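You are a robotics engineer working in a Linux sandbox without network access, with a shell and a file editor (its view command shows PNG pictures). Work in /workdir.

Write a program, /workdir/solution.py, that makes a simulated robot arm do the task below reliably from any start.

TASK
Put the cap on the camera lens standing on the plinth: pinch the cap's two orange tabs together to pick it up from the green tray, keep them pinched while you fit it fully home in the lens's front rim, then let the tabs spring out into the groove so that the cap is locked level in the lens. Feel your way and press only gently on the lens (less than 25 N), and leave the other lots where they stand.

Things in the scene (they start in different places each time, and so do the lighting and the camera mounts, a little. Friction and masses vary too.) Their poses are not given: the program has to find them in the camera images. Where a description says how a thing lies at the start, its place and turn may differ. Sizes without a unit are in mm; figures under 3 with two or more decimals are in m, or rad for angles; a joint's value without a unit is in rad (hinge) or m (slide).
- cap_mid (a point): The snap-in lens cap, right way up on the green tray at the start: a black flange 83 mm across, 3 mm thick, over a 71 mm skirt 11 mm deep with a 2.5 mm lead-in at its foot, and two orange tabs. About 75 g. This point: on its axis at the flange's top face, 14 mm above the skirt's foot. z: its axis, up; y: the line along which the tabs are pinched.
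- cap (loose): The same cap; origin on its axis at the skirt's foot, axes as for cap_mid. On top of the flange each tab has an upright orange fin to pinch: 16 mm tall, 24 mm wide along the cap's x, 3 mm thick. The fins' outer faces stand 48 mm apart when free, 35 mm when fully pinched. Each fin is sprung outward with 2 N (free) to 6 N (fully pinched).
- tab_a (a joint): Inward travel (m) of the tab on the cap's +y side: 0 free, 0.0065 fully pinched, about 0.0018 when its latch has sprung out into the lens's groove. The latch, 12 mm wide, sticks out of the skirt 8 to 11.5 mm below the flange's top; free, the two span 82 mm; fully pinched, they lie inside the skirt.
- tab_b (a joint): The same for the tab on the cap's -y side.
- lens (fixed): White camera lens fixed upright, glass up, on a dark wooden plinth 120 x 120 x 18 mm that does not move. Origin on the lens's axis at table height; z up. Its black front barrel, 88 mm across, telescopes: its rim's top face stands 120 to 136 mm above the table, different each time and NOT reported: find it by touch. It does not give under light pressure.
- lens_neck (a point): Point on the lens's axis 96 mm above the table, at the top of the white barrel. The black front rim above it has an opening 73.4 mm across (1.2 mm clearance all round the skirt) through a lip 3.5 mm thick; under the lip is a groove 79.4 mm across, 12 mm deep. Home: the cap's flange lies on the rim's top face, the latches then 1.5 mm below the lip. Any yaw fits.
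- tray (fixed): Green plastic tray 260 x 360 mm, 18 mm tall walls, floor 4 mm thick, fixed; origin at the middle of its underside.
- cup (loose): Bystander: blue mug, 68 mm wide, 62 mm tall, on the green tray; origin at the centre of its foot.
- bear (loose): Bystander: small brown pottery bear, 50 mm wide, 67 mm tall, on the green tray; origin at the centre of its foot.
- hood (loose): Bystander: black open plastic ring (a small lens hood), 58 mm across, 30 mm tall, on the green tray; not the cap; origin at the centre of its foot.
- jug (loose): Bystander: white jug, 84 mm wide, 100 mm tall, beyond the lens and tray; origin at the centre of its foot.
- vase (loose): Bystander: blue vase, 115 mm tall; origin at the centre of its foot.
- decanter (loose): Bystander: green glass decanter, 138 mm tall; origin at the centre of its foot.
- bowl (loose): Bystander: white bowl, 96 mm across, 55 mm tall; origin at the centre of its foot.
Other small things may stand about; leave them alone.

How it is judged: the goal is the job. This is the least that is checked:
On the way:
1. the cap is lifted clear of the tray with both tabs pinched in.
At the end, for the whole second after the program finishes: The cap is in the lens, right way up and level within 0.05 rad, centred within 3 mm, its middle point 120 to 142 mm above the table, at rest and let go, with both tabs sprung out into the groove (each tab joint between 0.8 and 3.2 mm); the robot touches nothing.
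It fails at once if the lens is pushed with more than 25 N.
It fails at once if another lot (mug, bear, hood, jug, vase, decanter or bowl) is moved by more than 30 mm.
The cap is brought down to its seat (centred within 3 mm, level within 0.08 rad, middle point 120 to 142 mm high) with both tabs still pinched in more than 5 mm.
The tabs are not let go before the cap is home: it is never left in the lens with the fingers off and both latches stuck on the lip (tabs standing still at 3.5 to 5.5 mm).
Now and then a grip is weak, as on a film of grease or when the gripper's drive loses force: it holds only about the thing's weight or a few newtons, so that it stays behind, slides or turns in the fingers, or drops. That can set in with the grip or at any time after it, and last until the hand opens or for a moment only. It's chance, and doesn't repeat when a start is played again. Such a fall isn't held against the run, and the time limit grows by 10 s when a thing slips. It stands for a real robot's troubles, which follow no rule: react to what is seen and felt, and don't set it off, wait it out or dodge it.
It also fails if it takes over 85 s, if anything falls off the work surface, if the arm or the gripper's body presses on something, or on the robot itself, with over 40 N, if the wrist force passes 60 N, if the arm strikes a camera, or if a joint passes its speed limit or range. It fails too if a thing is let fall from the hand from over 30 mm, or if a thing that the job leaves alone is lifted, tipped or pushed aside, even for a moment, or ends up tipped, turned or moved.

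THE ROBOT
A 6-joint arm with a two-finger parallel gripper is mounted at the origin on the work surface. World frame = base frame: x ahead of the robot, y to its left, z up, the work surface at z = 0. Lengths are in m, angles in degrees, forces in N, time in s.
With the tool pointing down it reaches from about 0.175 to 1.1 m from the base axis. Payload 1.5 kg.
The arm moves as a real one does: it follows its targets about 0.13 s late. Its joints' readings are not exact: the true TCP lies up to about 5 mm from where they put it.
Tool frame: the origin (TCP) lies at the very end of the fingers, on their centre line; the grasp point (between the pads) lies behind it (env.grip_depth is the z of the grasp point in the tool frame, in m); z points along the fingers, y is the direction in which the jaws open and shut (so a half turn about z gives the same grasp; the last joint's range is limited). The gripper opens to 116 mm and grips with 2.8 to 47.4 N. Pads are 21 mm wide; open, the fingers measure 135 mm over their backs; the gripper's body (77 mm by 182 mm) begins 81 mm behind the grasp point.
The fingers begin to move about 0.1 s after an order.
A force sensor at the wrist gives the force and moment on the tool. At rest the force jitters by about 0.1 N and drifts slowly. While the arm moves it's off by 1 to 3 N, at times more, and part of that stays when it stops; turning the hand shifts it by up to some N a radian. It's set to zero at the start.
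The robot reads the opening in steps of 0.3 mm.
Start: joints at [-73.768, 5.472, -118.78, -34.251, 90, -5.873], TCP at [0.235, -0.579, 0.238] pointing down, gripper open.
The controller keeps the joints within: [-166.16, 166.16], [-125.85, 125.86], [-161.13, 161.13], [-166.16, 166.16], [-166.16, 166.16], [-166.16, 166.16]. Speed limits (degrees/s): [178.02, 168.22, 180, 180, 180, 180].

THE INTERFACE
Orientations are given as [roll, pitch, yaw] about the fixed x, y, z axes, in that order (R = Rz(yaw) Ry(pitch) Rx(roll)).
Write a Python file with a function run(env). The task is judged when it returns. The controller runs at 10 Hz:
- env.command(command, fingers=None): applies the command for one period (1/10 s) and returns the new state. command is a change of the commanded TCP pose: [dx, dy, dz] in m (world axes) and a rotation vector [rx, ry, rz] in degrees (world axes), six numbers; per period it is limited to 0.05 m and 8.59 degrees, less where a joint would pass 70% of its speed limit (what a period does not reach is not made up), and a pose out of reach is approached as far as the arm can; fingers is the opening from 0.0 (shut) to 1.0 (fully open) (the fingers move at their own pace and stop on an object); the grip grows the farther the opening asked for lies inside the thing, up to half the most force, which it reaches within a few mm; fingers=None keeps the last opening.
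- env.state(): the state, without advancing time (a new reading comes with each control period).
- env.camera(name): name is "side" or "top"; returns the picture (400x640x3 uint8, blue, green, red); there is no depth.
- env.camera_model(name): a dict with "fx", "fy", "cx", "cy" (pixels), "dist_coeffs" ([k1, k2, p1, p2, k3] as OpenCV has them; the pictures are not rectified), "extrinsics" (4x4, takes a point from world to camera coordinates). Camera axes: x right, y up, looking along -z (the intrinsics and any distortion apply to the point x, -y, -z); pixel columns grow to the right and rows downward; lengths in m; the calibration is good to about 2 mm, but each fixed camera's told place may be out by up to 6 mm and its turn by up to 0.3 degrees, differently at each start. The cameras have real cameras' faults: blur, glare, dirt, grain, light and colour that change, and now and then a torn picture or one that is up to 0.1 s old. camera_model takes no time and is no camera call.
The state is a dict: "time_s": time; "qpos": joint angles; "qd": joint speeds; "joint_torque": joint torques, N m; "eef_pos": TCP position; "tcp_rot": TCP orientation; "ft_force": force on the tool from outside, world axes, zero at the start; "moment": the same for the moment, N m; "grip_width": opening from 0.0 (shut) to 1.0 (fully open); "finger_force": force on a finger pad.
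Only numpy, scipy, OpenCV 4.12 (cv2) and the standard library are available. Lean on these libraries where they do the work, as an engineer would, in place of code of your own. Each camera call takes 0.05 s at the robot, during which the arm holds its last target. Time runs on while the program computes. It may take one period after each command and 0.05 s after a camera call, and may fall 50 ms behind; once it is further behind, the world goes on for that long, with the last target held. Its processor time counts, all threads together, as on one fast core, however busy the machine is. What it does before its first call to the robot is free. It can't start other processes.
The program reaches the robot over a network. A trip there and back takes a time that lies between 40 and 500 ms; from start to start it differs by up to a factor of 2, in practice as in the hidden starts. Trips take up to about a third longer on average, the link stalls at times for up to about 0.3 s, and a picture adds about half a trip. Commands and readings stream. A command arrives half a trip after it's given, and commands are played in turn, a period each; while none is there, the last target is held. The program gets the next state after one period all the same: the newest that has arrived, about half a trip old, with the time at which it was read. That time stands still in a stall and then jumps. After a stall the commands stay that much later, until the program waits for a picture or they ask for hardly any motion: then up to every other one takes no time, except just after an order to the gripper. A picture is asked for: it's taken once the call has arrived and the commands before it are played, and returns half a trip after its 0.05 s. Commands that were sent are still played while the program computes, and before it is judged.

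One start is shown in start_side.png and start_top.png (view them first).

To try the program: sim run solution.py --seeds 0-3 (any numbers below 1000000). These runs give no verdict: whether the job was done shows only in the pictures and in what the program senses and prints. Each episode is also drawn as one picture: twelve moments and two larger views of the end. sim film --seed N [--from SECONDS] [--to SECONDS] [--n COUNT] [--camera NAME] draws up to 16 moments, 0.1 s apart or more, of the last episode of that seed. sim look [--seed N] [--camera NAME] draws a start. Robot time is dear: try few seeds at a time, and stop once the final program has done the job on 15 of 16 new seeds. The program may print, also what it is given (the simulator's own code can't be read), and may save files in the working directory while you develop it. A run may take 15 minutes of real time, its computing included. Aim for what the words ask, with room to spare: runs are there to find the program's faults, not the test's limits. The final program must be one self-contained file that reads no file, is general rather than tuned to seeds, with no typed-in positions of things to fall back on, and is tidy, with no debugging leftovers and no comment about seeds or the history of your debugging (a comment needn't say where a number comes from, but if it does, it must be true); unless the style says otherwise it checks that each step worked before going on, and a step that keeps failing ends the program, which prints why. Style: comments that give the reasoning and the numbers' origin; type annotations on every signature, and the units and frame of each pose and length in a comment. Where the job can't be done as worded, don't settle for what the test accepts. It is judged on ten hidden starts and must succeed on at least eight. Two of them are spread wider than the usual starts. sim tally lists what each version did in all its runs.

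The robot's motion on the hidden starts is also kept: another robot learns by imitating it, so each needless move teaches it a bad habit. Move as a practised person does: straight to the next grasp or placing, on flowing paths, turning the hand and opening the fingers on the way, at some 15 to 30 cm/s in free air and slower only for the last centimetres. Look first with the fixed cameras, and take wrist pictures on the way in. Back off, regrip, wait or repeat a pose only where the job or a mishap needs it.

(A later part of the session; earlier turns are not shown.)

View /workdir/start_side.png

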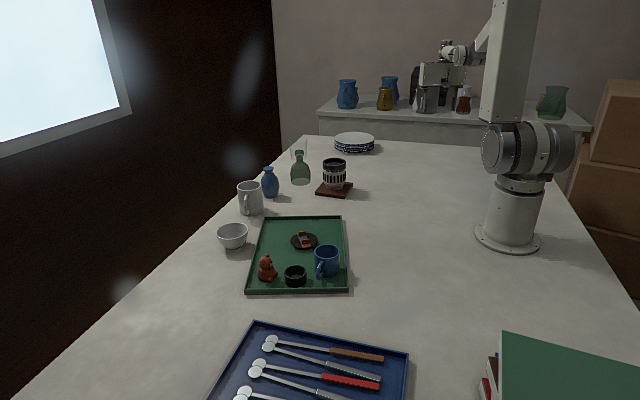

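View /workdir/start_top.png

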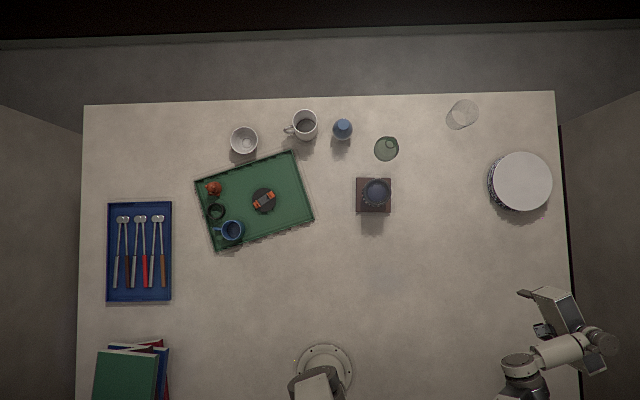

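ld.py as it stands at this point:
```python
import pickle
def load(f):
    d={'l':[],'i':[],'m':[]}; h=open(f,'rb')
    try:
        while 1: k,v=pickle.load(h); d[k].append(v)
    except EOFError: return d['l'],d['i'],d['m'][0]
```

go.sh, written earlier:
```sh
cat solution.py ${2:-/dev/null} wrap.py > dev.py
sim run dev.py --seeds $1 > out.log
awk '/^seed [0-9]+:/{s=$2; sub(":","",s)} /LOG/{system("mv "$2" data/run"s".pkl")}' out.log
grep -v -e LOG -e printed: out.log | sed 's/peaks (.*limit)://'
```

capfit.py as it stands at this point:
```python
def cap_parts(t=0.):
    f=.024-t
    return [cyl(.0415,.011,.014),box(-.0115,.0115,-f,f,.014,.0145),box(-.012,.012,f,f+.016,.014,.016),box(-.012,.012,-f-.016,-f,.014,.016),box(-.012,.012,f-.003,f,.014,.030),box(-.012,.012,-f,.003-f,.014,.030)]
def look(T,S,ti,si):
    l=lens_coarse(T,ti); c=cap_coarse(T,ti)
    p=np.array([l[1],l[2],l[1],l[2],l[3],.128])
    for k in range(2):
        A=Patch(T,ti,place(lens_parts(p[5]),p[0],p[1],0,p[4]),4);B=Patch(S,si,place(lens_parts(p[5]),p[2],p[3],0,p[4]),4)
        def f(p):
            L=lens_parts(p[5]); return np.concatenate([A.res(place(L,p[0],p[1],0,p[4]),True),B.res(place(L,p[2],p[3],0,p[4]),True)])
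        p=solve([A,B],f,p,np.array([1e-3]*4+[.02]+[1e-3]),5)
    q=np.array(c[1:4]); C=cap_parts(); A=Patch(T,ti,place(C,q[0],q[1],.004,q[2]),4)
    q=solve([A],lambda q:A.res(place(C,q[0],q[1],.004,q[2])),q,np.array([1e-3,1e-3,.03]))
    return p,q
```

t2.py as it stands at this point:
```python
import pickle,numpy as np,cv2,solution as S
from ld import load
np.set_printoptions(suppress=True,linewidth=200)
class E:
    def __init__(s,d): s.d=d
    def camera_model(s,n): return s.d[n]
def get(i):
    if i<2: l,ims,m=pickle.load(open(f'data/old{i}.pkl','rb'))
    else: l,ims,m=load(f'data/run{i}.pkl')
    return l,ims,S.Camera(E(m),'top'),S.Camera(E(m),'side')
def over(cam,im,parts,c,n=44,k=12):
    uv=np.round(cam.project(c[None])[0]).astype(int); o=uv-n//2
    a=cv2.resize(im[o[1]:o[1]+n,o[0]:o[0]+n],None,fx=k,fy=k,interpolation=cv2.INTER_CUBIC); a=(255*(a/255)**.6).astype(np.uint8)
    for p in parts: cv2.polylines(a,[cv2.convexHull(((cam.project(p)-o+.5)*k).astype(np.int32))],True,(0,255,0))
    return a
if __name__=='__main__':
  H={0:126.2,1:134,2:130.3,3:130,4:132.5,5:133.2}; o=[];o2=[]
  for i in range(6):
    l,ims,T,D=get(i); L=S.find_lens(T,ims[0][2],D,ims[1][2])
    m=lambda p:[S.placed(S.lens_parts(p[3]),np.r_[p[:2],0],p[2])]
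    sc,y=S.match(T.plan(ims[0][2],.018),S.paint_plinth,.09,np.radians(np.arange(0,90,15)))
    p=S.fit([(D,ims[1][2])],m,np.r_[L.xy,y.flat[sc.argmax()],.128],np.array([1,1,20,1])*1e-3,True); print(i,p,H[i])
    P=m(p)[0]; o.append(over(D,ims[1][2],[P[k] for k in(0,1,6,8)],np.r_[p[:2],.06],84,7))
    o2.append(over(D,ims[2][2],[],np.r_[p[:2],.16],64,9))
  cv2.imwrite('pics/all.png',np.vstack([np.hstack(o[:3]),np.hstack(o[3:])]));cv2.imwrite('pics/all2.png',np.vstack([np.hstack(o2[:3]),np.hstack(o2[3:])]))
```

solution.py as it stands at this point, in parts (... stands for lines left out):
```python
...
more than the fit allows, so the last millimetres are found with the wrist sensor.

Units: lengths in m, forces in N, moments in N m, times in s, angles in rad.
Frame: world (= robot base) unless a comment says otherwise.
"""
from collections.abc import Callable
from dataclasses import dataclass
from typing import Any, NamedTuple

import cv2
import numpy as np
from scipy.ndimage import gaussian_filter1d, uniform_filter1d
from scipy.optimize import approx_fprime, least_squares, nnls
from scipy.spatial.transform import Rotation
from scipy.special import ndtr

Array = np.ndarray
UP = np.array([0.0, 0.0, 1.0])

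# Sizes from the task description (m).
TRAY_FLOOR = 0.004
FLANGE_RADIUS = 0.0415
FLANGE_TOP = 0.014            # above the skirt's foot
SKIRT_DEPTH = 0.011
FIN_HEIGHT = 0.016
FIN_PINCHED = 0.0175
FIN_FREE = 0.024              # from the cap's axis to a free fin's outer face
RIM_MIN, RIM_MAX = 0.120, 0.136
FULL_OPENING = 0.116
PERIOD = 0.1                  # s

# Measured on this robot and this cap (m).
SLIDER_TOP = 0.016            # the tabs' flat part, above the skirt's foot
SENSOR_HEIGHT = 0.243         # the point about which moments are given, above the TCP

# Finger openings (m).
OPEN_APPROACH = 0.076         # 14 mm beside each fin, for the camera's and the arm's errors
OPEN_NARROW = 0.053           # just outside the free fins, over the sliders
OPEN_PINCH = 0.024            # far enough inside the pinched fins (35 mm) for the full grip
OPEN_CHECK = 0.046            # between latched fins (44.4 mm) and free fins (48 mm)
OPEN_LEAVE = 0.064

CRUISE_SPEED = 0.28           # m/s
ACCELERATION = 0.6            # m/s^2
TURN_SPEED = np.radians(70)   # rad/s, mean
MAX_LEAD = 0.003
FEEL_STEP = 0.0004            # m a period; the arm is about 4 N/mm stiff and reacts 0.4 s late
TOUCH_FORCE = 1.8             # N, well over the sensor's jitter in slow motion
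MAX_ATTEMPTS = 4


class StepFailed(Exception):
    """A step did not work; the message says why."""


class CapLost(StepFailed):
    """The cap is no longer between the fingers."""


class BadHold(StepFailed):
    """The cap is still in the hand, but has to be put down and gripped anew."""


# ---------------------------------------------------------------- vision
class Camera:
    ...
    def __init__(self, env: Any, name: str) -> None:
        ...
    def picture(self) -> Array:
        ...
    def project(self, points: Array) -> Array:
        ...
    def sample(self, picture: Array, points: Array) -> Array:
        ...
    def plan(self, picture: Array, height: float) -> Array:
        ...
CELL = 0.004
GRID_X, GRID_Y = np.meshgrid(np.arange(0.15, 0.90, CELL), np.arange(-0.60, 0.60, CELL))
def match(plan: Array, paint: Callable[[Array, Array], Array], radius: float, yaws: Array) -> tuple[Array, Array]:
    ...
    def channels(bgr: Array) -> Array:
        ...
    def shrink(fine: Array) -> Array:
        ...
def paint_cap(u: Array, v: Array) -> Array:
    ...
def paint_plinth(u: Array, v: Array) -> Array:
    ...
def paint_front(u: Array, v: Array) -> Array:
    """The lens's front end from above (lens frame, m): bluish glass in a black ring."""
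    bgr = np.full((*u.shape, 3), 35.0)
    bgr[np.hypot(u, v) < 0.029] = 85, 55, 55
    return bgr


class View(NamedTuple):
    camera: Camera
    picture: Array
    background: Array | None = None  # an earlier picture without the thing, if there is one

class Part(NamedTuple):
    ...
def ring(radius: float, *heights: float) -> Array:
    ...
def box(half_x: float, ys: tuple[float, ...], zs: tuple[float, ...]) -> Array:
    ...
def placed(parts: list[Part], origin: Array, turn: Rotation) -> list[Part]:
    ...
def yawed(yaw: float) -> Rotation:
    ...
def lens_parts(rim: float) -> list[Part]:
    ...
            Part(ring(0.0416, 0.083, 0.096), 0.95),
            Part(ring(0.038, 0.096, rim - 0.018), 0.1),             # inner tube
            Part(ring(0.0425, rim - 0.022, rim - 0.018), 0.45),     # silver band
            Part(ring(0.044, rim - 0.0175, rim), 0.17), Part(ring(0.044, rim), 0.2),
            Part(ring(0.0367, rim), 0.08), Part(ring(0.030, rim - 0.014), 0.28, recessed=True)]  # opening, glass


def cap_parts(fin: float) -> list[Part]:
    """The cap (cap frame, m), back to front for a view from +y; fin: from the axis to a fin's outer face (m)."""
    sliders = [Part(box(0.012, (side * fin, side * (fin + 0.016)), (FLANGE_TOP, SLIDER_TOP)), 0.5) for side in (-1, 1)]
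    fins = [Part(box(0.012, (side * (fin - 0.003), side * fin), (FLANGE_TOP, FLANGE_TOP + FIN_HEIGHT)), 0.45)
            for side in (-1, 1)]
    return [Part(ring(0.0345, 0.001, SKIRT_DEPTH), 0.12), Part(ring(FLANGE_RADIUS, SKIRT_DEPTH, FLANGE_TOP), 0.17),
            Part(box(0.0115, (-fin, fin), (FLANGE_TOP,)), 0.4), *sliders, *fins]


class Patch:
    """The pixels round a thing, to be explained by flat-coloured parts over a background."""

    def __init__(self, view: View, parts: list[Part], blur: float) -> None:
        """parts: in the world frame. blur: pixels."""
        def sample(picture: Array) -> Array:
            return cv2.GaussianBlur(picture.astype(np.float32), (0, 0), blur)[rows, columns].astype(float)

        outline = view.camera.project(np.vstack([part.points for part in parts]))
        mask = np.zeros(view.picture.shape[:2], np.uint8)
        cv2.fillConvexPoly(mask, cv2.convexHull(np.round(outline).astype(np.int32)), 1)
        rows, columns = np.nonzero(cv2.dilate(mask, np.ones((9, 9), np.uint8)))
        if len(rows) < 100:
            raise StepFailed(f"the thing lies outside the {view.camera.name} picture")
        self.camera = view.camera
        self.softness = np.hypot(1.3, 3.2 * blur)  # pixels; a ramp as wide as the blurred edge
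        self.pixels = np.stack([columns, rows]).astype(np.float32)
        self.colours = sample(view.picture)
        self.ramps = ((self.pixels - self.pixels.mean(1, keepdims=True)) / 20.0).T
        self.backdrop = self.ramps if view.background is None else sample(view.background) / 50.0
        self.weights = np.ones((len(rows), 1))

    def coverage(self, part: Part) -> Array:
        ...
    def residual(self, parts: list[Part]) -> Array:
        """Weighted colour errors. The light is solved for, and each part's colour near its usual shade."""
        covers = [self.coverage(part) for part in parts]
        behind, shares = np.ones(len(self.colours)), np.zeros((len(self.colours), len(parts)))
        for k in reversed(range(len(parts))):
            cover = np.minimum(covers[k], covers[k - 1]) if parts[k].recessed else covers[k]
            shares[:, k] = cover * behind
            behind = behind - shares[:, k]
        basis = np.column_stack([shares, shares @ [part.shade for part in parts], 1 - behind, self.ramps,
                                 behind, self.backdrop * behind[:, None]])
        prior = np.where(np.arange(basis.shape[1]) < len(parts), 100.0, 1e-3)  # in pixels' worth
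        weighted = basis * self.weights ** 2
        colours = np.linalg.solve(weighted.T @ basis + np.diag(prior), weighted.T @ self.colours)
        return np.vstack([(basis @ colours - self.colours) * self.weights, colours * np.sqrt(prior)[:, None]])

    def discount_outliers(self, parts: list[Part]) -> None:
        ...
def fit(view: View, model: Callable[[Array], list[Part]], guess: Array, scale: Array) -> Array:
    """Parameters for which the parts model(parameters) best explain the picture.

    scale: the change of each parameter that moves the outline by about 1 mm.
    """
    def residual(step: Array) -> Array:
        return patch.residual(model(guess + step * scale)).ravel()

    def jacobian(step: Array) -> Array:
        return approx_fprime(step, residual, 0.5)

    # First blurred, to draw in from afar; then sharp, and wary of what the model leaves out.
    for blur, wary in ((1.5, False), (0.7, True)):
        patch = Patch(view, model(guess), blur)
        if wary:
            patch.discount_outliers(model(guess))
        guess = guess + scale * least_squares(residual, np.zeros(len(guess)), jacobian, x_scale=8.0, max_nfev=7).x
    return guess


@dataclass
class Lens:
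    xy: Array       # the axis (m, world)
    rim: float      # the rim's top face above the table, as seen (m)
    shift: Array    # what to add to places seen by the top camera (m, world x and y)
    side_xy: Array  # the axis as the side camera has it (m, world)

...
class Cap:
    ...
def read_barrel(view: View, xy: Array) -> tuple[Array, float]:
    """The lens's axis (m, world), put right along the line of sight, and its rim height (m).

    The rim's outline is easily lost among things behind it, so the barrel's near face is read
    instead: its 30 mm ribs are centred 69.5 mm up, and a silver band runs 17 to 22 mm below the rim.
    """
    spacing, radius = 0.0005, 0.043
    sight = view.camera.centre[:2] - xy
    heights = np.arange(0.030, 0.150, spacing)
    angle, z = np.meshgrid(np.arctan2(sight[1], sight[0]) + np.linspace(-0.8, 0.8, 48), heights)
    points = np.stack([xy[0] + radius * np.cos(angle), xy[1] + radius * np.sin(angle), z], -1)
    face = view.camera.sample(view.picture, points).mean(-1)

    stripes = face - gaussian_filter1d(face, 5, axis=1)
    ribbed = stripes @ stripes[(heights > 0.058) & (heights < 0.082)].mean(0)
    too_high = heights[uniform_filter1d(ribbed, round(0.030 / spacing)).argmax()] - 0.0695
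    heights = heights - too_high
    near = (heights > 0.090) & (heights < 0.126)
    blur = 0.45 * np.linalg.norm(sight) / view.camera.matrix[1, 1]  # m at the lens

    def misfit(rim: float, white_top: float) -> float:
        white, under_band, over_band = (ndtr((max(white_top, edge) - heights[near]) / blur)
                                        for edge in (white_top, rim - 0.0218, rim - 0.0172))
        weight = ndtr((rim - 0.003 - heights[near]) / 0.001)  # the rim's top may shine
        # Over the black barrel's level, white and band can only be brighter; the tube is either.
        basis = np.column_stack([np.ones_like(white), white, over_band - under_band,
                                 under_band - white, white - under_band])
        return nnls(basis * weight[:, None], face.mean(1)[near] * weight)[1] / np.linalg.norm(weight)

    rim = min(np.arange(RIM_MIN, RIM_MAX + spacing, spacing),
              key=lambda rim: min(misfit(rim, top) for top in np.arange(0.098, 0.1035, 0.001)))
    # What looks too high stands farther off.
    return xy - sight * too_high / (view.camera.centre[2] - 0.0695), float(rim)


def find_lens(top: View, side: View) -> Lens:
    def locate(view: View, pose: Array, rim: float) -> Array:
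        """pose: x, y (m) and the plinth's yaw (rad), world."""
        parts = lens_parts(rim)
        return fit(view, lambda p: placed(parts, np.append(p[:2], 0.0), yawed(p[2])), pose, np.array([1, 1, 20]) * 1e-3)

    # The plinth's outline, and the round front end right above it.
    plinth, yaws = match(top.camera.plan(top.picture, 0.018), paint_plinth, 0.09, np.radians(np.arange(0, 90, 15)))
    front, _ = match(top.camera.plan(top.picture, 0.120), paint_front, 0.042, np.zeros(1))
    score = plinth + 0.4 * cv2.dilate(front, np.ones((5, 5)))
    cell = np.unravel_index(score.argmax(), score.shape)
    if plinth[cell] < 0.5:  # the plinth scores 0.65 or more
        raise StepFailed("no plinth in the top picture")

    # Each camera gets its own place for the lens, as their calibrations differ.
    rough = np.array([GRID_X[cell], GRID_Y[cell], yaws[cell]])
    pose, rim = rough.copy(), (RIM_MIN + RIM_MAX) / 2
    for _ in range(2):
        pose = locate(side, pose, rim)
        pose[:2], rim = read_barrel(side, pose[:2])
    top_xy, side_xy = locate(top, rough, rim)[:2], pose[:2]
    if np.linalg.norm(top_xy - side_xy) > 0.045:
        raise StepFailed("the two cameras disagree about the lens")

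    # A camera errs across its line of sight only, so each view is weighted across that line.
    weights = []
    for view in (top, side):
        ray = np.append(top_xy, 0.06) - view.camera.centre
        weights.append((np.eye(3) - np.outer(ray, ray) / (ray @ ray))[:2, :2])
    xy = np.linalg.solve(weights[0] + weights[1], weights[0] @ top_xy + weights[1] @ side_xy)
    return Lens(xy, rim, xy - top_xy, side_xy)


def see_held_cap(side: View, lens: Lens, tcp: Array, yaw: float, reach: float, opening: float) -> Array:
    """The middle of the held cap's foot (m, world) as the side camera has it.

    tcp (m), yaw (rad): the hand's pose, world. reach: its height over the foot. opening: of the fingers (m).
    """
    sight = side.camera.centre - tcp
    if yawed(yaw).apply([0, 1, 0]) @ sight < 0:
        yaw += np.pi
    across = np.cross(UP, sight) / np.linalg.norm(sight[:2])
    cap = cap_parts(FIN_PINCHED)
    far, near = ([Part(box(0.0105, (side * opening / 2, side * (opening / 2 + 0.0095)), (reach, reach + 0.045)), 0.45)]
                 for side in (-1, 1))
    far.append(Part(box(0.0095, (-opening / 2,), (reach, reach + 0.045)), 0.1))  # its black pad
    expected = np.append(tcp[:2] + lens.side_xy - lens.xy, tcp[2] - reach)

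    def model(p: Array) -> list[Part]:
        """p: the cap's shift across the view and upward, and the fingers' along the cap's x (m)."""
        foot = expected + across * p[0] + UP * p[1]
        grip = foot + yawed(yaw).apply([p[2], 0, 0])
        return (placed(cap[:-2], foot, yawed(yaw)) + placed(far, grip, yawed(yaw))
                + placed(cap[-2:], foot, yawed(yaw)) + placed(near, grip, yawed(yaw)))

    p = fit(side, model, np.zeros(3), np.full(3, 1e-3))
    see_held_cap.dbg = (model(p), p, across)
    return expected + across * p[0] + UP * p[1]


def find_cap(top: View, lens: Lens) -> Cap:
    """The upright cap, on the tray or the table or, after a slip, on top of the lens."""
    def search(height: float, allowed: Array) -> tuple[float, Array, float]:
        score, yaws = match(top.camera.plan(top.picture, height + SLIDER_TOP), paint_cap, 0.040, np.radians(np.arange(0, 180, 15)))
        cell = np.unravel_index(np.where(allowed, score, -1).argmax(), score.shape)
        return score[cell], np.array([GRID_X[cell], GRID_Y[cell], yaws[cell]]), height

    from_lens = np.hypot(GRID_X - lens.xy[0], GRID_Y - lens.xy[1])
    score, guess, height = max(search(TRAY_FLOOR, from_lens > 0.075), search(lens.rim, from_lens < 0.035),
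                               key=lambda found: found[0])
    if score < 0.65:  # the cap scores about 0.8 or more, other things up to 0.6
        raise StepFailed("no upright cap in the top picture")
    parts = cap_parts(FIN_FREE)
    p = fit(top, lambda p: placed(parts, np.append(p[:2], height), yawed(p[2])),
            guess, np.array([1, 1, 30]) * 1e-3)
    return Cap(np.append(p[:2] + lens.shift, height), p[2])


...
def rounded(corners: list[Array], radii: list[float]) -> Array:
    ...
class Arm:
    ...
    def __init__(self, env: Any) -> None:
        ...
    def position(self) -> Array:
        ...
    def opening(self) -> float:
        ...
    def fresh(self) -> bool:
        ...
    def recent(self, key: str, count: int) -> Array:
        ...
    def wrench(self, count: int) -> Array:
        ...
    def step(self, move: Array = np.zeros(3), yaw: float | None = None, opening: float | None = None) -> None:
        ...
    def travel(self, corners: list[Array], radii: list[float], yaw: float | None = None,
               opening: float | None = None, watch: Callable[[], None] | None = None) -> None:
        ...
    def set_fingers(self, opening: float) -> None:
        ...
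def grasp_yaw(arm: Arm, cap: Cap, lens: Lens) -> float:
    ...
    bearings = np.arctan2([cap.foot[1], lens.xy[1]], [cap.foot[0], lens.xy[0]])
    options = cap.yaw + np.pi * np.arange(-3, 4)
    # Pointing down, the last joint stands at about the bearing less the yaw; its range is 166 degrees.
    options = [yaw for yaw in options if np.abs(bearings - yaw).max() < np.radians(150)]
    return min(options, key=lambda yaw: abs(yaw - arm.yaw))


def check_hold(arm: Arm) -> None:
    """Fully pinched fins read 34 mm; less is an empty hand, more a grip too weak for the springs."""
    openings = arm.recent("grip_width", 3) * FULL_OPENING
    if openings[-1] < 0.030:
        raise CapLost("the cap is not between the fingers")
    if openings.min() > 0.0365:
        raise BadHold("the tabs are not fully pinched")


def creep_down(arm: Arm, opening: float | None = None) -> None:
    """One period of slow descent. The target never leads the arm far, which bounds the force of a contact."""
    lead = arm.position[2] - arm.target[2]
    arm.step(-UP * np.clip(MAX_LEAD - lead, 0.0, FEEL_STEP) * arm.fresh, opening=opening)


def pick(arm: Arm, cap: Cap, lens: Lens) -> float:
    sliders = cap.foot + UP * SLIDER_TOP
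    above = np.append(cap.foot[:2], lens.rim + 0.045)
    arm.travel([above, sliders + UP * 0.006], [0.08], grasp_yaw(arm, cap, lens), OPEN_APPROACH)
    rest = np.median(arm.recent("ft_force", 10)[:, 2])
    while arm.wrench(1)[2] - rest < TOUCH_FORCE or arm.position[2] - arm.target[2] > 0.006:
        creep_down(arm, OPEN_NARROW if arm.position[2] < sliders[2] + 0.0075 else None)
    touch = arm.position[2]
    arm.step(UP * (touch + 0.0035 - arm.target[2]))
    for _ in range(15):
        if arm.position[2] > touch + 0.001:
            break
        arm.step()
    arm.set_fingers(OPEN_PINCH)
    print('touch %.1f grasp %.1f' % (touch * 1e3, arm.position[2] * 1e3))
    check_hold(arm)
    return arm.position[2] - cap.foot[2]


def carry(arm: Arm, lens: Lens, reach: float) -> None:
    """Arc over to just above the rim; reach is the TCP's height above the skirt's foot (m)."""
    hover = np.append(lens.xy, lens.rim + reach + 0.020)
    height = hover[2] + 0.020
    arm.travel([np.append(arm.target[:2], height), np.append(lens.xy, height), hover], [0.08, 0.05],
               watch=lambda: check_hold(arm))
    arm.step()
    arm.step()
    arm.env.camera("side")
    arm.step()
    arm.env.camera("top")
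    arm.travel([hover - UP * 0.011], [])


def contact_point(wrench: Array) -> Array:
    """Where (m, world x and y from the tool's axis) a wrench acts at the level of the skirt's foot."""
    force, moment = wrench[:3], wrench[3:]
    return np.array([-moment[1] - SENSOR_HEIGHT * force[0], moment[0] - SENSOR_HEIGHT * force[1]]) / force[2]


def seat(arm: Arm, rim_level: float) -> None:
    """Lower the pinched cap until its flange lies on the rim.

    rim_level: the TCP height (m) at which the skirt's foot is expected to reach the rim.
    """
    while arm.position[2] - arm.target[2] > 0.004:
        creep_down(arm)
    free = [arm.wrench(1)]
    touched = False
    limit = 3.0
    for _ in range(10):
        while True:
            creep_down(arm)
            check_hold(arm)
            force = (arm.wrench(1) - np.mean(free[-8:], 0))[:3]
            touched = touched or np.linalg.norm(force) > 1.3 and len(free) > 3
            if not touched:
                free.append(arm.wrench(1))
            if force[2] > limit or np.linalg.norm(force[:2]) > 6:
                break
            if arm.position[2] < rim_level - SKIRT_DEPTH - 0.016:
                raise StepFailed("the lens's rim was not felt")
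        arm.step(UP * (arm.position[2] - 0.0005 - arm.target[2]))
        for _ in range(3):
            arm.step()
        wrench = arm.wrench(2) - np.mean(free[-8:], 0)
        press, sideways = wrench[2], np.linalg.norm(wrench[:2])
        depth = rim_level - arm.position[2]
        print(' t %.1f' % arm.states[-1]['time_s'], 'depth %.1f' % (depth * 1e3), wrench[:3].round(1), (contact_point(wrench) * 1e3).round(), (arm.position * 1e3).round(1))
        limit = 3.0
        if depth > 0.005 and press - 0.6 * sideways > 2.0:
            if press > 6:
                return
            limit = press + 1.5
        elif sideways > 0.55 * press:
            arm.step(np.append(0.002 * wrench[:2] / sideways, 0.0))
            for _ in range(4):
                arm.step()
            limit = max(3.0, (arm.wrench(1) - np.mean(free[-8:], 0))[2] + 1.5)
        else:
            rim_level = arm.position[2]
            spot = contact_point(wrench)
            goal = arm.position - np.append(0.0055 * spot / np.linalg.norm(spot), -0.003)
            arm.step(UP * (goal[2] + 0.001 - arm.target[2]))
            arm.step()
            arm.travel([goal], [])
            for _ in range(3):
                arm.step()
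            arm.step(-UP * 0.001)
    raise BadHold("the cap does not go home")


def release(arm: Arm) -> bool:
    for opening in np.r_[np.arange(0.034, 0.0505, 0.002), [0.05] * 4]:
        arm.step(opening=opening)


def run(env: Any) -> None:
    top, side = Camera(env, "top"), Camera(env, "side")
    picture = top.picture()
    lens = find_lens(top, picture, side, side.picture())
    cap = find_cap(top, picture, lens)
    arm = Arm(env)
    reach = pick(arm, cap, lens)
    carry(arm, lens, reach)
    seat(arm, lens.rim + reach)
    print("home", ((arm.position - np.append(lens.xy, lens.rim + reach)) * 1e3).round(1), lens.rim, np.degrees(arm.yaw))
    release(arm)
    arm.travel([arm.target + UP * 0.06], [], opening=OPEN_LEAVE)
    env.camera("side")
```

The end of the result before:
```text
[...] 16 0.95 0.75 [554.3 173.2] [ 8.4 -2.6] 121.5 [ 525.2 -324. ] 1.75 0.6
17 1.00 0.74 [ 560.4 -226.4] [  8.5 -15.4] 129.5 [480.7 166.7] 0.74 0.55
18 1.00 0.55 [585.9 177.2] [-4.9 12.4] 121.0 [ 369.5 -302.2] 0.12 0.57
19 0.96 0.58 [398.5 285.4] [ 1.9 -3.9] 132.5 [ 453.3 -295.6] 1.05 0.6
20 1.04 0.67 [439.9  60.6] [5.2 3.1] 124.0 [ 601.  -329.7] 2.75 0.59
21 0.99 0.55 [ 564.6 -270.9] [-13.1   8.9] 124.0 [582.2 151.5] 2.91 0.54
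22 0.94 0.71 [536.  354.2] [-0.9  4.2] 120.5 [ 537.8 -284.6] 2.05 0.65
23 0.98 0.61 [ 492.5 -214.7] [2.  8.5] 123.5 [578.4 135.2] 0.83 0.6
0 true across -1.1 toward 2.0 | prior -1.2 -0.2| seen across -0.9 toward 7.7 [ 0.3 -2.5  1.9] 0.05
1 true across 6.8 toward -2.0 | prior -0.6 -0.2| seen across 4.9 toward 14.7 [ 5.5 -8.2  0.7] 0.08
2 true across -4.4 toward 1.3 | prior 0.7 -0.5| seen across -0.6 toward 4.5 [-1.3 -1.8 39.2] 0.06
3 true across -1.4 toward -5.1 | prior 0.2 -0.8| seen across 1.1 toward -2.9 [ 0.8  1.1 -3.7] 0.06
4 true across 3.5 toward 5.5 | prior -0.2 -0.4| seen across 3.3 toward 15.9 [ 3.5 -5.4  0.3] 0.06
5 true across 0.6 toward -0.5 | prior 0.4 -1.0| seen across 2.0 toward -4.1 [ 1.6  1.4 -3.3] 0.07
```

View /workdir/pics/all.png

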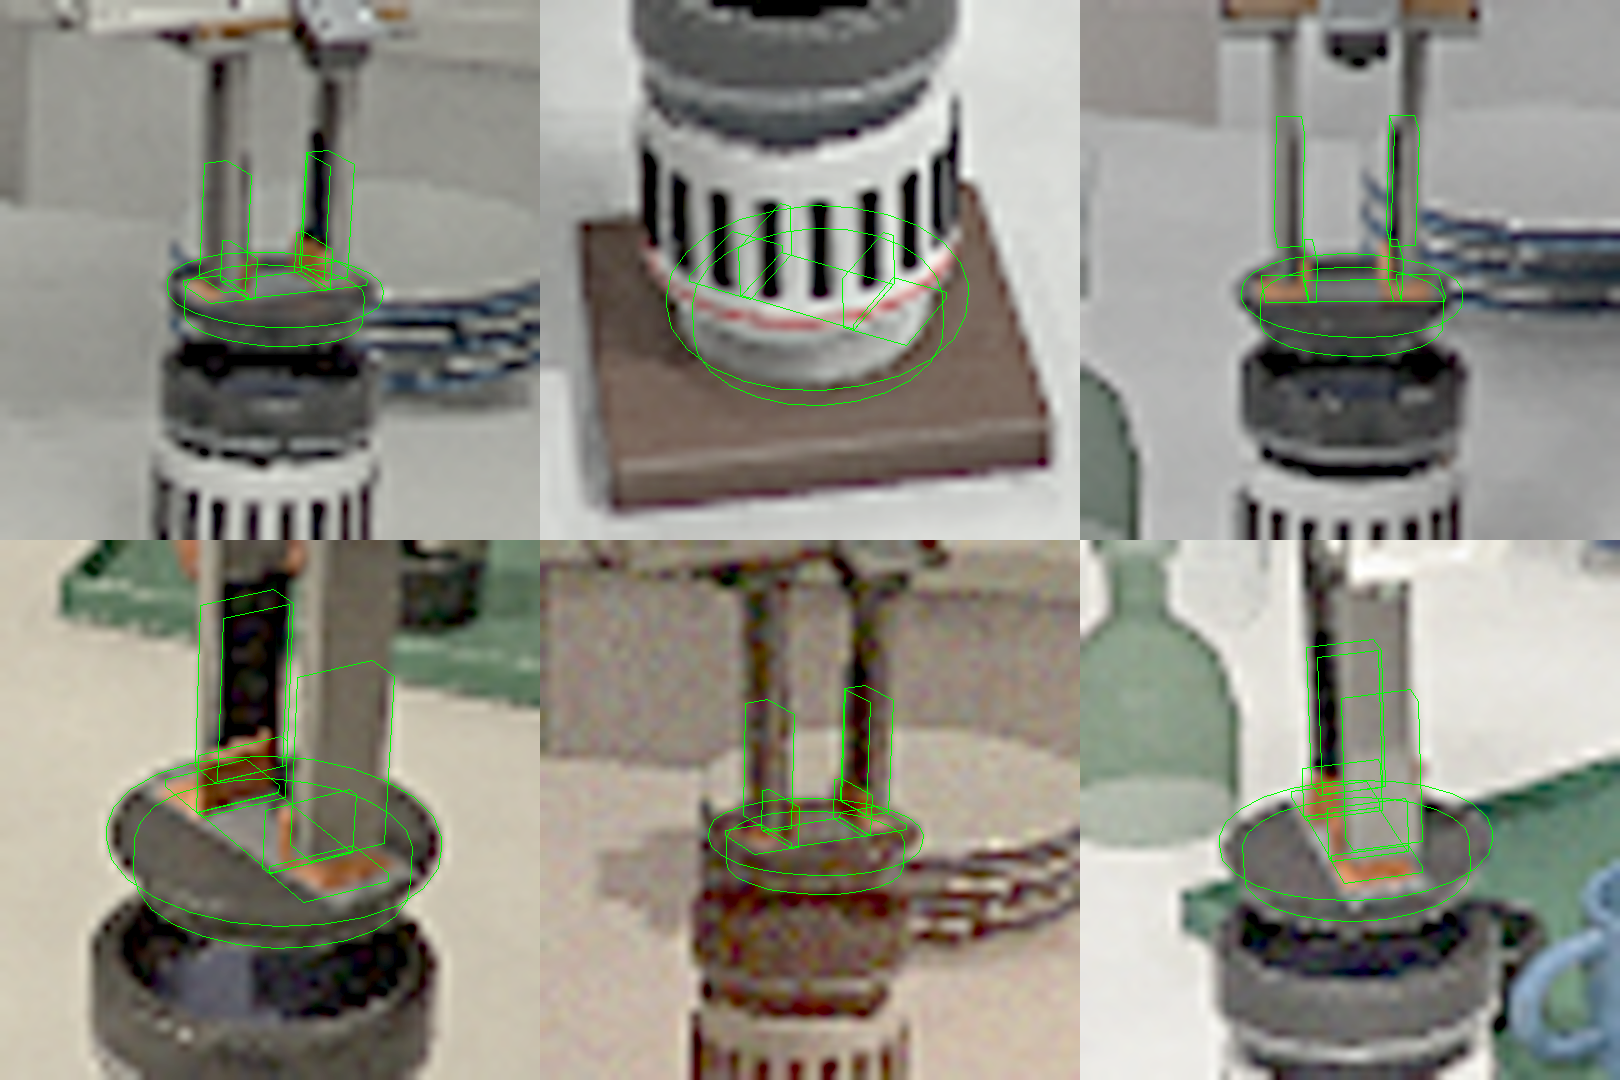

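```bash
cd /workdir; cp solution.py v_inhand.py; python3 - <<'E'
s=open('solution.py').read()
a=s.index('def see_held_cap'); b=s.index('def find_cap'); s=s[:a]+s[b:]
s=s.replace("FIN_PINCHED = 0.0175\n","")
s=s.replace("    side_xy: Array  # the axis as the side camera has it (m, world)\n","").replace("xy - top_xy, side_xy)","xy - top_xy)")
s=s.replace("    background: Array | None = None  # an earlier picture without the thing, if there is one\n","")
s=s.replace("        self.backdrop = self.ramps if view.background is None else sample(view.background) / 50.0\n","").replace("self.backdrop *","self.ramps *")
s=s.replace('''        def sample(picture: Array) -> Array:
            return cv2.GaussianBlur(picture.astype(np.float32), (0, 0), blur)[rows, columns].astype(float)

''','').replace("sample(view.picture)\n","cv2.GaussianBlur(view.picture.astype(float), (0, 0), blur)[rows, columns]\n")
a=s.index('def cap_parts'); b=s.index('class Patch')
s=s[:a]+'''def cap_parts() -> list[Part]:
    """The free cap (cap frame, m), bottom to top: flange, grey guide, the tabs' sliders and fins."""
    parts = [Part(ring(FLANGE_RADIUS, SKIRT_DEPTH, FLANGE_TOP), 0.17),
             Part(box(0.0115, (-FIN_FREE, FIN_FREE), (FLANGE_TOP,)), 0.4)]
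    for inner, outer, top in ((FIN_FREE, 0.040, SLIDER_TOP), (FIN_FREE - 0.003, FIN_FREE, FLANGE_TOP + FIN_HEIGHT)):
        parts += [Part(box(0.012, (side * inner, side * outer), (FLANGE_TOP, top)), 0.5) for side in (-1, 1)]
    return parts


'''+s[b:]
s=s.replace("cap_parts(FIN_FREE)","cap_parts()")
# ribs centred at 68 mm; the band offsets are referred to the rim height found by touch
s=s.replace("0.0695","0.068").replace("69.5 mm up, and a silver band runs 17 to 22","68 mm up, and a silver band runs 19 to 23").replace("rim - 0.0218, rim - 0.0172","rim - 0.0233, rim - 0.0187").replace("np.arange(0.098, 0.1035, 0.001)","np.arange(0.0965, 0.102, 0.001)").replace("rim - 0.003 - heights","rim - 0.0045 - heights").replace("(heights > 0.090) & (heights < 0.126)","(heights > 0.089) & (heights < 0.124)")
s=s.replace("search(lens.rim, from_lens","search(lens.rim - LEAD_IN, from_lens")
s=s.replace("SKIRT_DEPTH = 0.011\n","SKIRT_DEPTH = 0.011\nLEAD_IN = 0.0025              # also the height of the latches over the skirt's foot\n")
a=s.index('# Measured on this'); b=s.index('class StepFailed')
s=s[:a]+'''# Measured on this robot and this cap (m).
SLIDER_TOP = 0.0165           # the tabs' flat part, above the skirt's foot
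SENSOR_HEIGHT = 0.243         # the point about which moments are given, above the skirt's foot

# Fingertips pressed on the sliders jam by friction as they open, so they stay this far above (m).
TIP_GAP = 0.003

# Finger openings (m).
OPEN_APPROACH = 0.076         # 14 mm beside each fin, for the camera's and the arm's errors
OPEN_NARROW = 0.054           # just outside the free fins, over the sliders
OPEN_PINCH = 0.024            # far enough inside the pinched fins (35 mm) for the full grip
OPEN_CHECK = 0.050            # past the free fins (48 mm)
OPEN_LEAVE = 0.062

CRUISE_SPEED = 0.28           # m/s
ACCELERATION = 0.6            # m/s^2
TURN_SPEED = np.radians(70)   # rad/s, mean

# A contact grows by 4 to 9 N for each mm, and the arm stops some 0.4 s after it is felt.
# These steps (m a period) keep that to about 10 N.
APPROACH_STEP, FEEL_STEP, HOME_STEP = 0.0008, 0.00045, 0.00025
TOUCH_FORCE = 2.0             # N, well over the sensor's jitter in slow motion
HOVER = 0.008                 # m over the rim, in case the cap has slid down in the fingers
MAX_TRIES = 4


'''+s[b:]
a=s.index('def check_hold')
s=s[:a]+'''def check_hold(arm: Arm) -> None:
    """Pinched fins read 34 to 37 mm at 23 N, against springs of 6 N."""
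    if arm.opening < 0.030:
        raise CapLost("the cap is not between the fingers")
    if arm.recent("finger_force", 4).max() < 8.0 or arm.recent("grip_width", 4).min() * FULL_OPENING > 0.040:
        raise BadHold("the tabs are not fully pinched")


def lower_until_touch(arm: Arm, lowest: float, narrow_at: float = -np.inf) -> bool:
    """Creep down to a TCP height (m), narrowing the fingers below another; True if something is touched first."""
    rest = np.median(arm.recent("ft_force", 10)[:, 2])
    for _ in range(150):
        lag = arm.position[2] - arm.target[2]
        if arm.wrench(1)[2] - rest > TOUCH_FORCE and lag < 0.008:  # the sensor is off until the arm has slowed
            return True
        if arm.position[2] < lowest + 0.001:
            break
        # The target ends a little lower, as the joints stick short of it.
        drop = np.clip(arm.target[2] - lowest + 0.0015, 0.0, FEEL_STEP) * arm.fresh
        arm.step(-UP * drop, opening=OPEN_NARROW if arm.position[2] < narrow_at else None)
    return False


def pinch(arm: Arm) -> None:
    """Close on the fins; a grip that comes out weak is taken anew."""
    for _ in range(2):
        arm.set_fingers(OPEN_PINCH)
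        if arm.opening < 0.030 or arm.states[-1]["finger_force"] > 8.0:
            break
        arm.set_fingers(OPEN_NARROW)
    check_hold(arm)


def grip_by_touch(arm: Arm, lowest: float, narrow_at: float = -np.inf) -> float:
    """Feel for the sliders, no lower than a TCP height (m), and pinch just above them.

    Returns the TCP's height above the skirt's foot (m).
    """
    if not lower_until_touch(arm, lowest, narrow_at):
        raise CapLost("nothing was felt where the cap should be")
    return pinch_above_touch(arm)


def pinch_above_touch(arm: Arm) -> float:
    """Lift the fingertips off the sliders and pinch; returns the TCP's height above the skirt's foot (m)."""
    sliders = arm.position[2]
    arm.step(UP * (sliders + TIP_GAP - arm.target[2]))
    for _ in range(15):
        if arm.position[2] > sliders + 0.001:
            break
        arm.step()
    pinch(arm)
    return arm.position[2] - sliders + SLIDER_TOP


def pick(arm: Arm, cap: Cap, lens: Lens, fallen: bool) -> float:
    """Pinch the cap where it lies; returns the TCP's height above the skirt's foot (m).

    A fallen cap may lie higher or lower than on the tray, so it is felt for from farther up.
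    """
    sliders = cap.foot + UP * SLIDER_TOP
    above = np.append(cap.foot[:2], max(lens.rim, sliders[2]) + 0.045)
    arm.travel([above, sliders + UP * (0.016 if fallen else TIP_GAP + 0.001)], [0.08],
               grasp_yaw(arm, cap, lens), OPEN_APPROACH)
    narrow_at = sliders[2] + 0.0075  # the fingertips are 6 mm down beside the fins
    if fallen:
        return grip_by_touch(arm, sliders[2] - 0.014, narrow_at)
    if lower_until_touch(arm, sliders[2] + TIP_GAP, narrow_at):
        return pinch_above_touch(arm)
    arm.step(UP * (sliders[2] + TIP_GAP - arm.target[2]), opening=OPEN_PINCH)
    pinch(arm)
    return arm.position[2] - cap.foot[2]


def carry(arm: Arm, goal: Array, clearance: float, watch: Callable[[], None] | None = None) -> None:
    """Arc over to a TCP position (m, world), crossing at a TCP height (m)."""
    arm.travel([np.append(arm.target[:2], clearance), np.append(goal[:2], clearance), goal], [0.08, 0.05], watch=watch)


class Seating:
    """Feels the pinched cap into the lens.

    The joints stick at small errors, so the cap is not dragged over the rim: where it lands
    flat, the moment tells on which side, and it is lifted a little and set down nearer the middle.
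    """

    def __init__(self, arm: Arm, rim_level: float) -> None:
        """rim_level: the TCP height (m) at which the skirt's foot should reach the rim."""
        self.arm, self.rim_level = arm, rim_level
        self.free: list[Array] = []  # wrenches read in slow, free descent: the sensor's zero
        self.touched = False

    @property
    def depth(self) -> float:
        """Of the skirt's foot below the rim (m)."""
        return self.rim_level - self.arm.position[2]

    def load(self, count: int = 1) -> Array:
        """Contact force (N) and moment (N m), world axes, over the last readings."""
        zero = np.mean(self.free[-8:], 0) if self.free else np.append(np.median(self.arm.recent("ft_force", 15), 0), np.zeros(3))
        return self.arm.wrench(count) - zero

    def descend(self, press: float) -> None:
        """Creep down, giving way sideways, until the cap bears with this force (N); then stop."""
        arm, yielding = self.arm, False
        for _ in range(150):
            force = self.load()[:3]
            sideways = np.linalg.norm(force[:2])
            lag = arm.position[2] - arm.target[2]
            if lag < 0.006 and not self.touched:
                self.touched = len(self.free) >= 3 and np.linalg.norm(force) > 1.3
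                if not self.touched and np.linalg.norm(force) < 2.0:
                    self.free.append(arm.wrench(1))
            # The lead-in pushes about as much sideways as up; the wall's friction is a quarter of its push.
            bearing = force[2] - 0.25 * sideways if self.depth > 0.006 else force[2] - 0.8 * sideways
            if lag < 0.008 and bearing > press or force[2] > max(5.0, press + 2.0):
                break
            if self.depth > SKIRT_DEPTH + 0.012:
                raise BadHold("the lens's rim was not felt")
            if self.depth < LEAD_IN + 0.002:
                check_hold(arm)
            reached = self.rim_level - arm.target[2]
            pace = APPROACH_STEP if reached < -0.0015 else FEEL_STEP if reached < SKIRT_DEPTH - 0.0015 else HOME_STEP
            move = -UP * pace * arm.fresh
            # Aim from where the arm is, not from its target, so that no correction piles up while it sticks.
            if lag < 0.006 and sideways > 2.5:
                move[:2] = arm.position[:2] - arm.target[:2] + force[:2] * min(0.0003, 0.002 / sideways)
                yielding = True
            elif yielding and sideways < 1.5:
                move[:2] = arm.position[:2] - arm.target[:2]
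                yielding = False
            arm.step(move)
        else:
            raise BadHold("the arm does not come down")
        self.touched = True
        arm.step(np.append(arm.position[:2] - arm.target[:2] if yielding else np.zeros(2), arm.position[2] - arm.target[2]))
        for _ in range(2):
            arm.step()

    def hop(self, shift: Array) -> None:
        """Lift off the rim and move over (m, world x and y)."""
        arm = self.arm
        start = arm.position.copy()
        arm.step(start + UP * 0.004 - arm.target)
        for share in (0.3, 0.4, 0.3):
            arm.step(np.append(shift * share, -0.001 * share))
        for _ in range(4):
            arm.step()
        force = self.load()[:3]
        if -force[:2] @ shift / np.linalg.norm(shift) > 4.0 and force[2] < 3.0:
            # A wall is in the way: the skirt is in the opening, and it was the flange that bore.
            self.rim_level = start[2] + SKIRT_DEPTH
            arm.step(np.append(start[:2] - arm.target[:2], 0.0))
        arm.step(-UP * 0.0015)

    def run(self) -> None:
        press = TOUCH_FORCE
        for _ in range(8):
            self.descend(press)
            load = self.load(2)
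            force, moment = load[:3], load[3:]
            sideways = np.linalg.norm(force[:2])
            print(' t %.1f' % self.arm.states[-1]['time_s'], 'depth %.1f' % (self.depth * 1e3), force.round(1), (np.array([-moment[1] - SENSOR_HEIGHT * force[0], moment[0] - SENSOR_HEIGHT * force[1]]) / force[2] * 1e3).round(), (self.arm.position * 1e3).round(1))
            press = TOUCH_FORCE
            if self.depth > SKIRT_DEPTH - 0.0035:
                if force[2] > 4.5:
                    return
                press = max(press, force[2] + 1.0)
            elif force[2] < 1.5:
                continue  # it has slipped in meanwhile
            elif sideways > 0.6 * force[2]:
                self.hop(0.0025 * force[:2] / sideways)  # on the lead-in, 1.2 to 3.7 mm off
            else:
                # Flat on the rim, over 3.7 mm off, towards the spot where the force acts.
                spot = np.array([-moment[1], moment[0]]) - SENSOR_HEIGHT * force[:2]
                self.rim_level = self.arm.position[2]
                self.hop(-0.0048 * spot / np.linalg.norm(spot))
        raise BadHold("the cap does not go home")


def release(arm: Arm) -> bool:
    """Ease the tabs out; True if they stop where the groove stops them.

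    The fins follow the fingers to 39.4 mm if the latches stand on the lip,
    to 44.4 mm in the groove, and to 48 mm if they are outside the lens.
    """
    pinched = followed = arm.opening
    line = yawed(arm.yaw).apply([0.0, 1.0, 0.0])
    order = pinched - 0.0015
    for _ in range(30):
        order = min(order + 0.0018, OPEN_CHECK)
        arm.step(opening=order)
        # The reading is the mean of the two pads; a push on one alone also shows at the wrist.
        squeeze = arm.states[-1]["finger_force"] - abs(arm.wrench(1)[:3] @ line) / 2
        if squeeze > 1.7:
            followed = arm.opening
        if arm.opening > OPEN_CHECK - 0.0015:
            break
    print(' pinched %.1f followed %.1f' % (pinched * 1e3, followed * 1e3))
    return 0.0403 < followed < pinched + 0.0118


def fit_cap(arm: Arm, rim_level: float) -> None:
    """Seat the cap and let it latch; rim_level as for Seating."""
    for _ in range(3):
        Seating(arm, rim_level).run()
        print("home", (arm.position * 1e3).round(1), 'depth %.1f' % ((rim_level - arm.position[2]) * 1e3))
        try:
            check_hold(arm)
        except BadHold:
            arm.set_fingers(OPEN_NARROW)
            pinch(arm)
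        if release(arm):
            return
        print("the tabs did not latch; pinching again")
        pinch(arm)
        arm.step(UP * 0.004)
        for _ in range(6):
            arm.step()
    raise BadHold("the tabs do not latch")


def put_back(arm: Arm, spot: Array, clearance: float) -> float:
    """Set the cap down at the TCP position (m, world) where it was pinched, and pinch it anew.

    Returns the TCP's height above the skirt's foot (m).
    """
    goal = spot + UP * HOVER
    if np.linalg.norm(arm.target[:2] - spot[:2]) < 0.005:
        arm.travel([goal], [])
    else:
        carry(arm, goal, max(clearance, arm.target[2]))
    if arm.opening < 0.030:
        raise CapLost("the cap is not between the fingers")
    lower_until_touch(arm, spot[2] - 0.004)
    arm.step(UP * (arm.position[2] + 0.001 - arm.target[2]))
    arm.set_fingers(OPEN_NARROW)
    return grip_by_touch(arm, spot[2] - 0.012)


def clear_view(arm: Arm, lens: Lens) -> None:
    """Draw the empty hand up and in, to 0.29 m from the base, where it hides nothing from the top camera."""
    height = max(arm.target[2], lens.rim + 0.08)
    aside = np.append(0.29 * arm.target[:2] / np.linalg.norm(arm.target[:2]), height)
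    arm.travel([np.append(arm.target[:2], height), aside], [0.06])
    for _ in range(2):
        arm.step(opening=OPEN_APPROACH)


def look(find: Callable[[], Found]) -> Found:
    """Run a search on new pictures until it works; now and then a picture is torn or glared."""
    for _ in range(2):
        try:
            return find()
        except StepFailed as failure:
            print(f"{failure}; looking again")
    return find()


def do_job(env: Any) -> None:
    top, side = Camera(env, "top"), Camera(env, "side")

    def survey() -> tuple[Lens, Cap]:
        above = View(top, top.picture())
        found = find_lens(above, View(side, side.picture()))
        return found, find_cap(above, found)

    lens, cap = look(survey)
    print('SEEN', *(np.r_[lens.xy, lens.rim, lens.shift, cap.foot[:2]] * 1e3).round(1))
    arm = Arm(env)
    trouble: StepFailed | None = None
    spot = None  # the TCP position at the last pick (m, world)
    for _ in range(MAX_TRIES):
        try:
            if isinstance(trouble, BadHold) and spot is not None:
                reach = put_back(arm, spot, lens.rim + 0.055)
            else:
                if trouble is not None:
                    spot = None
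                    if arm.opening > 0.030:
                        arm.set_fingers(OPEN_APPROACH)
                    clear_view(arm, lens)
                    cap = look(lambda: find_cap(View(top, top.picture()), lens))
                reach = pick(arm, cap, lens, fallen=trouble is not None)
                spot = arm.position.copy()
                print('GRASP', *(spot * 1e3).round(1), np.degrees(arm.yaw).round(1))
            rim_level = lens.rim + reach
            carry(arm, np.append(lens.xy, rim_level + HOVER), rim_level + 0.035, lambda: check_hold(arm))
            fit_cap(arm, rim_level)
        except (CapLost, BadHold) as failure:
            print(f"{failure} (at {arm.states[-1]['time_s']:.1f} s)")
            trouble = failure
            continue
        arm.travel([arm.target + UP * 0.06], [], opening=OPEN_LEAVE)
        return
    raise StepFailed(f"{MAX_TRIES} tries failed, the last because {trouble}")


def run(env: Any) -> None:
    try:
        do_job(env)
        print("the cap is locked in the lens")
    except StepFailed as failure:
        print(f"gave up: {failure}")
'''
s=s.replace("Any, NamedTuple","Any, NamedTuple, TypeVar").replace("Array = np.ndarray\n","Array = np.ndarray\nFound = TypeVar(\"Found\")\n")
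open('solution.py','w').write(s)
E
cat > fin.py <<'E'
_r0=run
def run(env):
    _r0(env); env.camera('side')
E
cat > peaks.py <<'E'
import sys,numpy as np
from ld import load
for i in sys.argv[1:]:
    l=load(f'data/run{i}.pkl')[0]
    F=[(np.linalg.norm(s['ft_force']),t,s['time_s']) for t,p,s in l]; print(i,'%.1f %s %.1f'%max(F),end=' | ')
E
bash go.sh 4-9 fin.py; python3 peaks.py 4 5 6 7 8 9
```

```text
seed 4: ran (22.83 s, 0.61 s of it while the program computed)
   {'wrist_N': 23.49, 'joint_speed': 0.22}
    SEEN 575.9 -293.5 133.0 2.9 2.2 561.9 218.0
    GRASP 562.1 217.6 23.0 -47.6
     t 12.0 depth 0.8 [-1.7  0.9  8.4] [-25.  14.] [ 577.2 -294.7  151.2]
     t 14.8 depth 2.3 [-12.7   4.9  15.9] [41. -8.] [ 582.9 -298.5  148.9]
     t 19.0 depth 10.4 [-1.1  0.9  6.3] [ 15. -29.] [ 581.4 -298.7  140.8]
    home [ 581.4 -298.7  140.8] depth 11.2
     pinched 34.1 followed 43.8
    the cap is locked in the lens
seed 5: ran (16.32 s, 0.6 s of it while the program computed)
   {'wrist_N': 8.73, 'joint_speed': 0.26}
    SEEN 567.6 100.4 133.0 0.8 0.7 480.0 -222.7
    GRASP 479.9 -223.1 24.1 32.5
     t 12.7 depth 10.7 [-3.6  1.2  7.9] [3. 7.] [568.5 100.8 142.4]
    home [568.5 100.8 142.4] depth 10.7
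     pinched 34.1 followed 43.2
    the cap is locked in the lens
seed 6: ran (22.37 s, 0.58 s of it while the program computed)
   {'wrist_N': 13.68, 'joint_speed': 0.25}
    SEEN 607.8 -294.4 134.5 -0.8 -0.8 446.3 272.7
    GRASP 445.3 272.2 22.5 13.7
     t 11.8 depth 0.0 [-2.   1.5  8.4] [ 26. -28.] [ 609.1 -295.6  152.9]
     t 14.1 depth 1.7 [-9.6 -0.7  9.7] [46. 16.] [ 605.5 -293.4  151.2]
     t 18.6 depth 10.5 [-1.5  1.2  6.5] [  9. -29.] [ 603.8 -294.5  142.5]
    home [ 603.8 -294.5  142.5] depth 10.5
     pinched 34.1 followed 42.6
    the cap is locked in the lens
seed 7: ran (20.82 s, 0.62 s of it while the program computed)
   {'wrist_N': 27.03, 'joint_speed': 0.27}
    SEEN 568.8 204.5 134.0 3.3 1.9 448.1 -199.7
    GRASP 448.2 -200.2 23.2 -59.4
     t 9.7 depth -0.0 [-2.4 -0.   8.1] [ -6. -34.] [569.9 204.2 153.2]
     t 12.7 depth 2.2 [-11.8  -1.9  15.9] [38.  1.] [572.3 209.1 151. ]
     t 17.0 depth 10.6 [-2.1 -0.6  7. ] [-28.  13.] [570.6 208.5 142.7]
    home [570.6 208.5 142.7] depth 10.6
     pinched 34.1 followed 44.1
    the cap is locked in the lens
seed 8: ran (20.03 s, 0.56 s of it while the program computed)
   {'wrist_N': 19.52, 'joint_speed': 0.24}
    SEEN 422.4 -238.2 132.0 -2.1 -2.2 524.1 163.4
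    GRASP 524.1 162.9 22.8 19.0
     t 11.8 depth 3.0 [-11.1   4.6  14. ] [ 44. -10.] [ 422.6 -238.8  147.8]
     t 16.1 depth 11.3 [-0.9  1.   5.7] [-33. -10.] [ 420.9 -238.7  139.5]
    home [ 420.9 -238.7  139.5] depth 11.3
     pinched 34.1 followed 44.8
    the cap is locked in the lens
seed 9: ran (20.41 s, 0.62 s of it while the program computed)
   {'wrist_N': 12.13, 'joint_speed': 0.34}
    SEEN 575.4 287.5 129.5 -2.4 4.0 541.0 -321.3
    GRASP 541.4 -321.8 23.0 -112.2
     t 10.3 depth -0.2 [-2.  -0.3  8.7] [ 17. -23.] [578.1 288.2 148.8]
     t 13.0 depth 3.8 [-6.5  1.9  5. ] [ 39. -13.] [576.  293.3 145. ]
     t 16.8 depth 10.4 [-1.3 -0.5  6.2] [-19.  19.] [574.3 293.7 138.4]
    home [574.3 293.7 138.4] depth 10.2
     pinched 34.1 followed 43.2
    the cap is locked in the lens
seed 4 drawn, picture: /workdir/pics/film_42_4.png
seed 5 drawn, picture: /workdir/pics/film_42_5.png
seed 6 drawn, picture: /workdir/pics/film_42_6.png
seed 7 drawn, picture: /workdir/pics/film_42_7.png
seed 8 drawn, picture: /workdir/pics/film_42_8.png
seed 9 drawn, picture: /workdir/pics/film_42_9.png
6 run
4 22.8 descend 14.8 | 5 15.8 set_fingers 4.7 | 6 16.6 set_fingers 6.5 | 7 27.2 hop 12.9 | 8 18.8 descend 11.8 | 9 12.0 descend 12.9 |
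```

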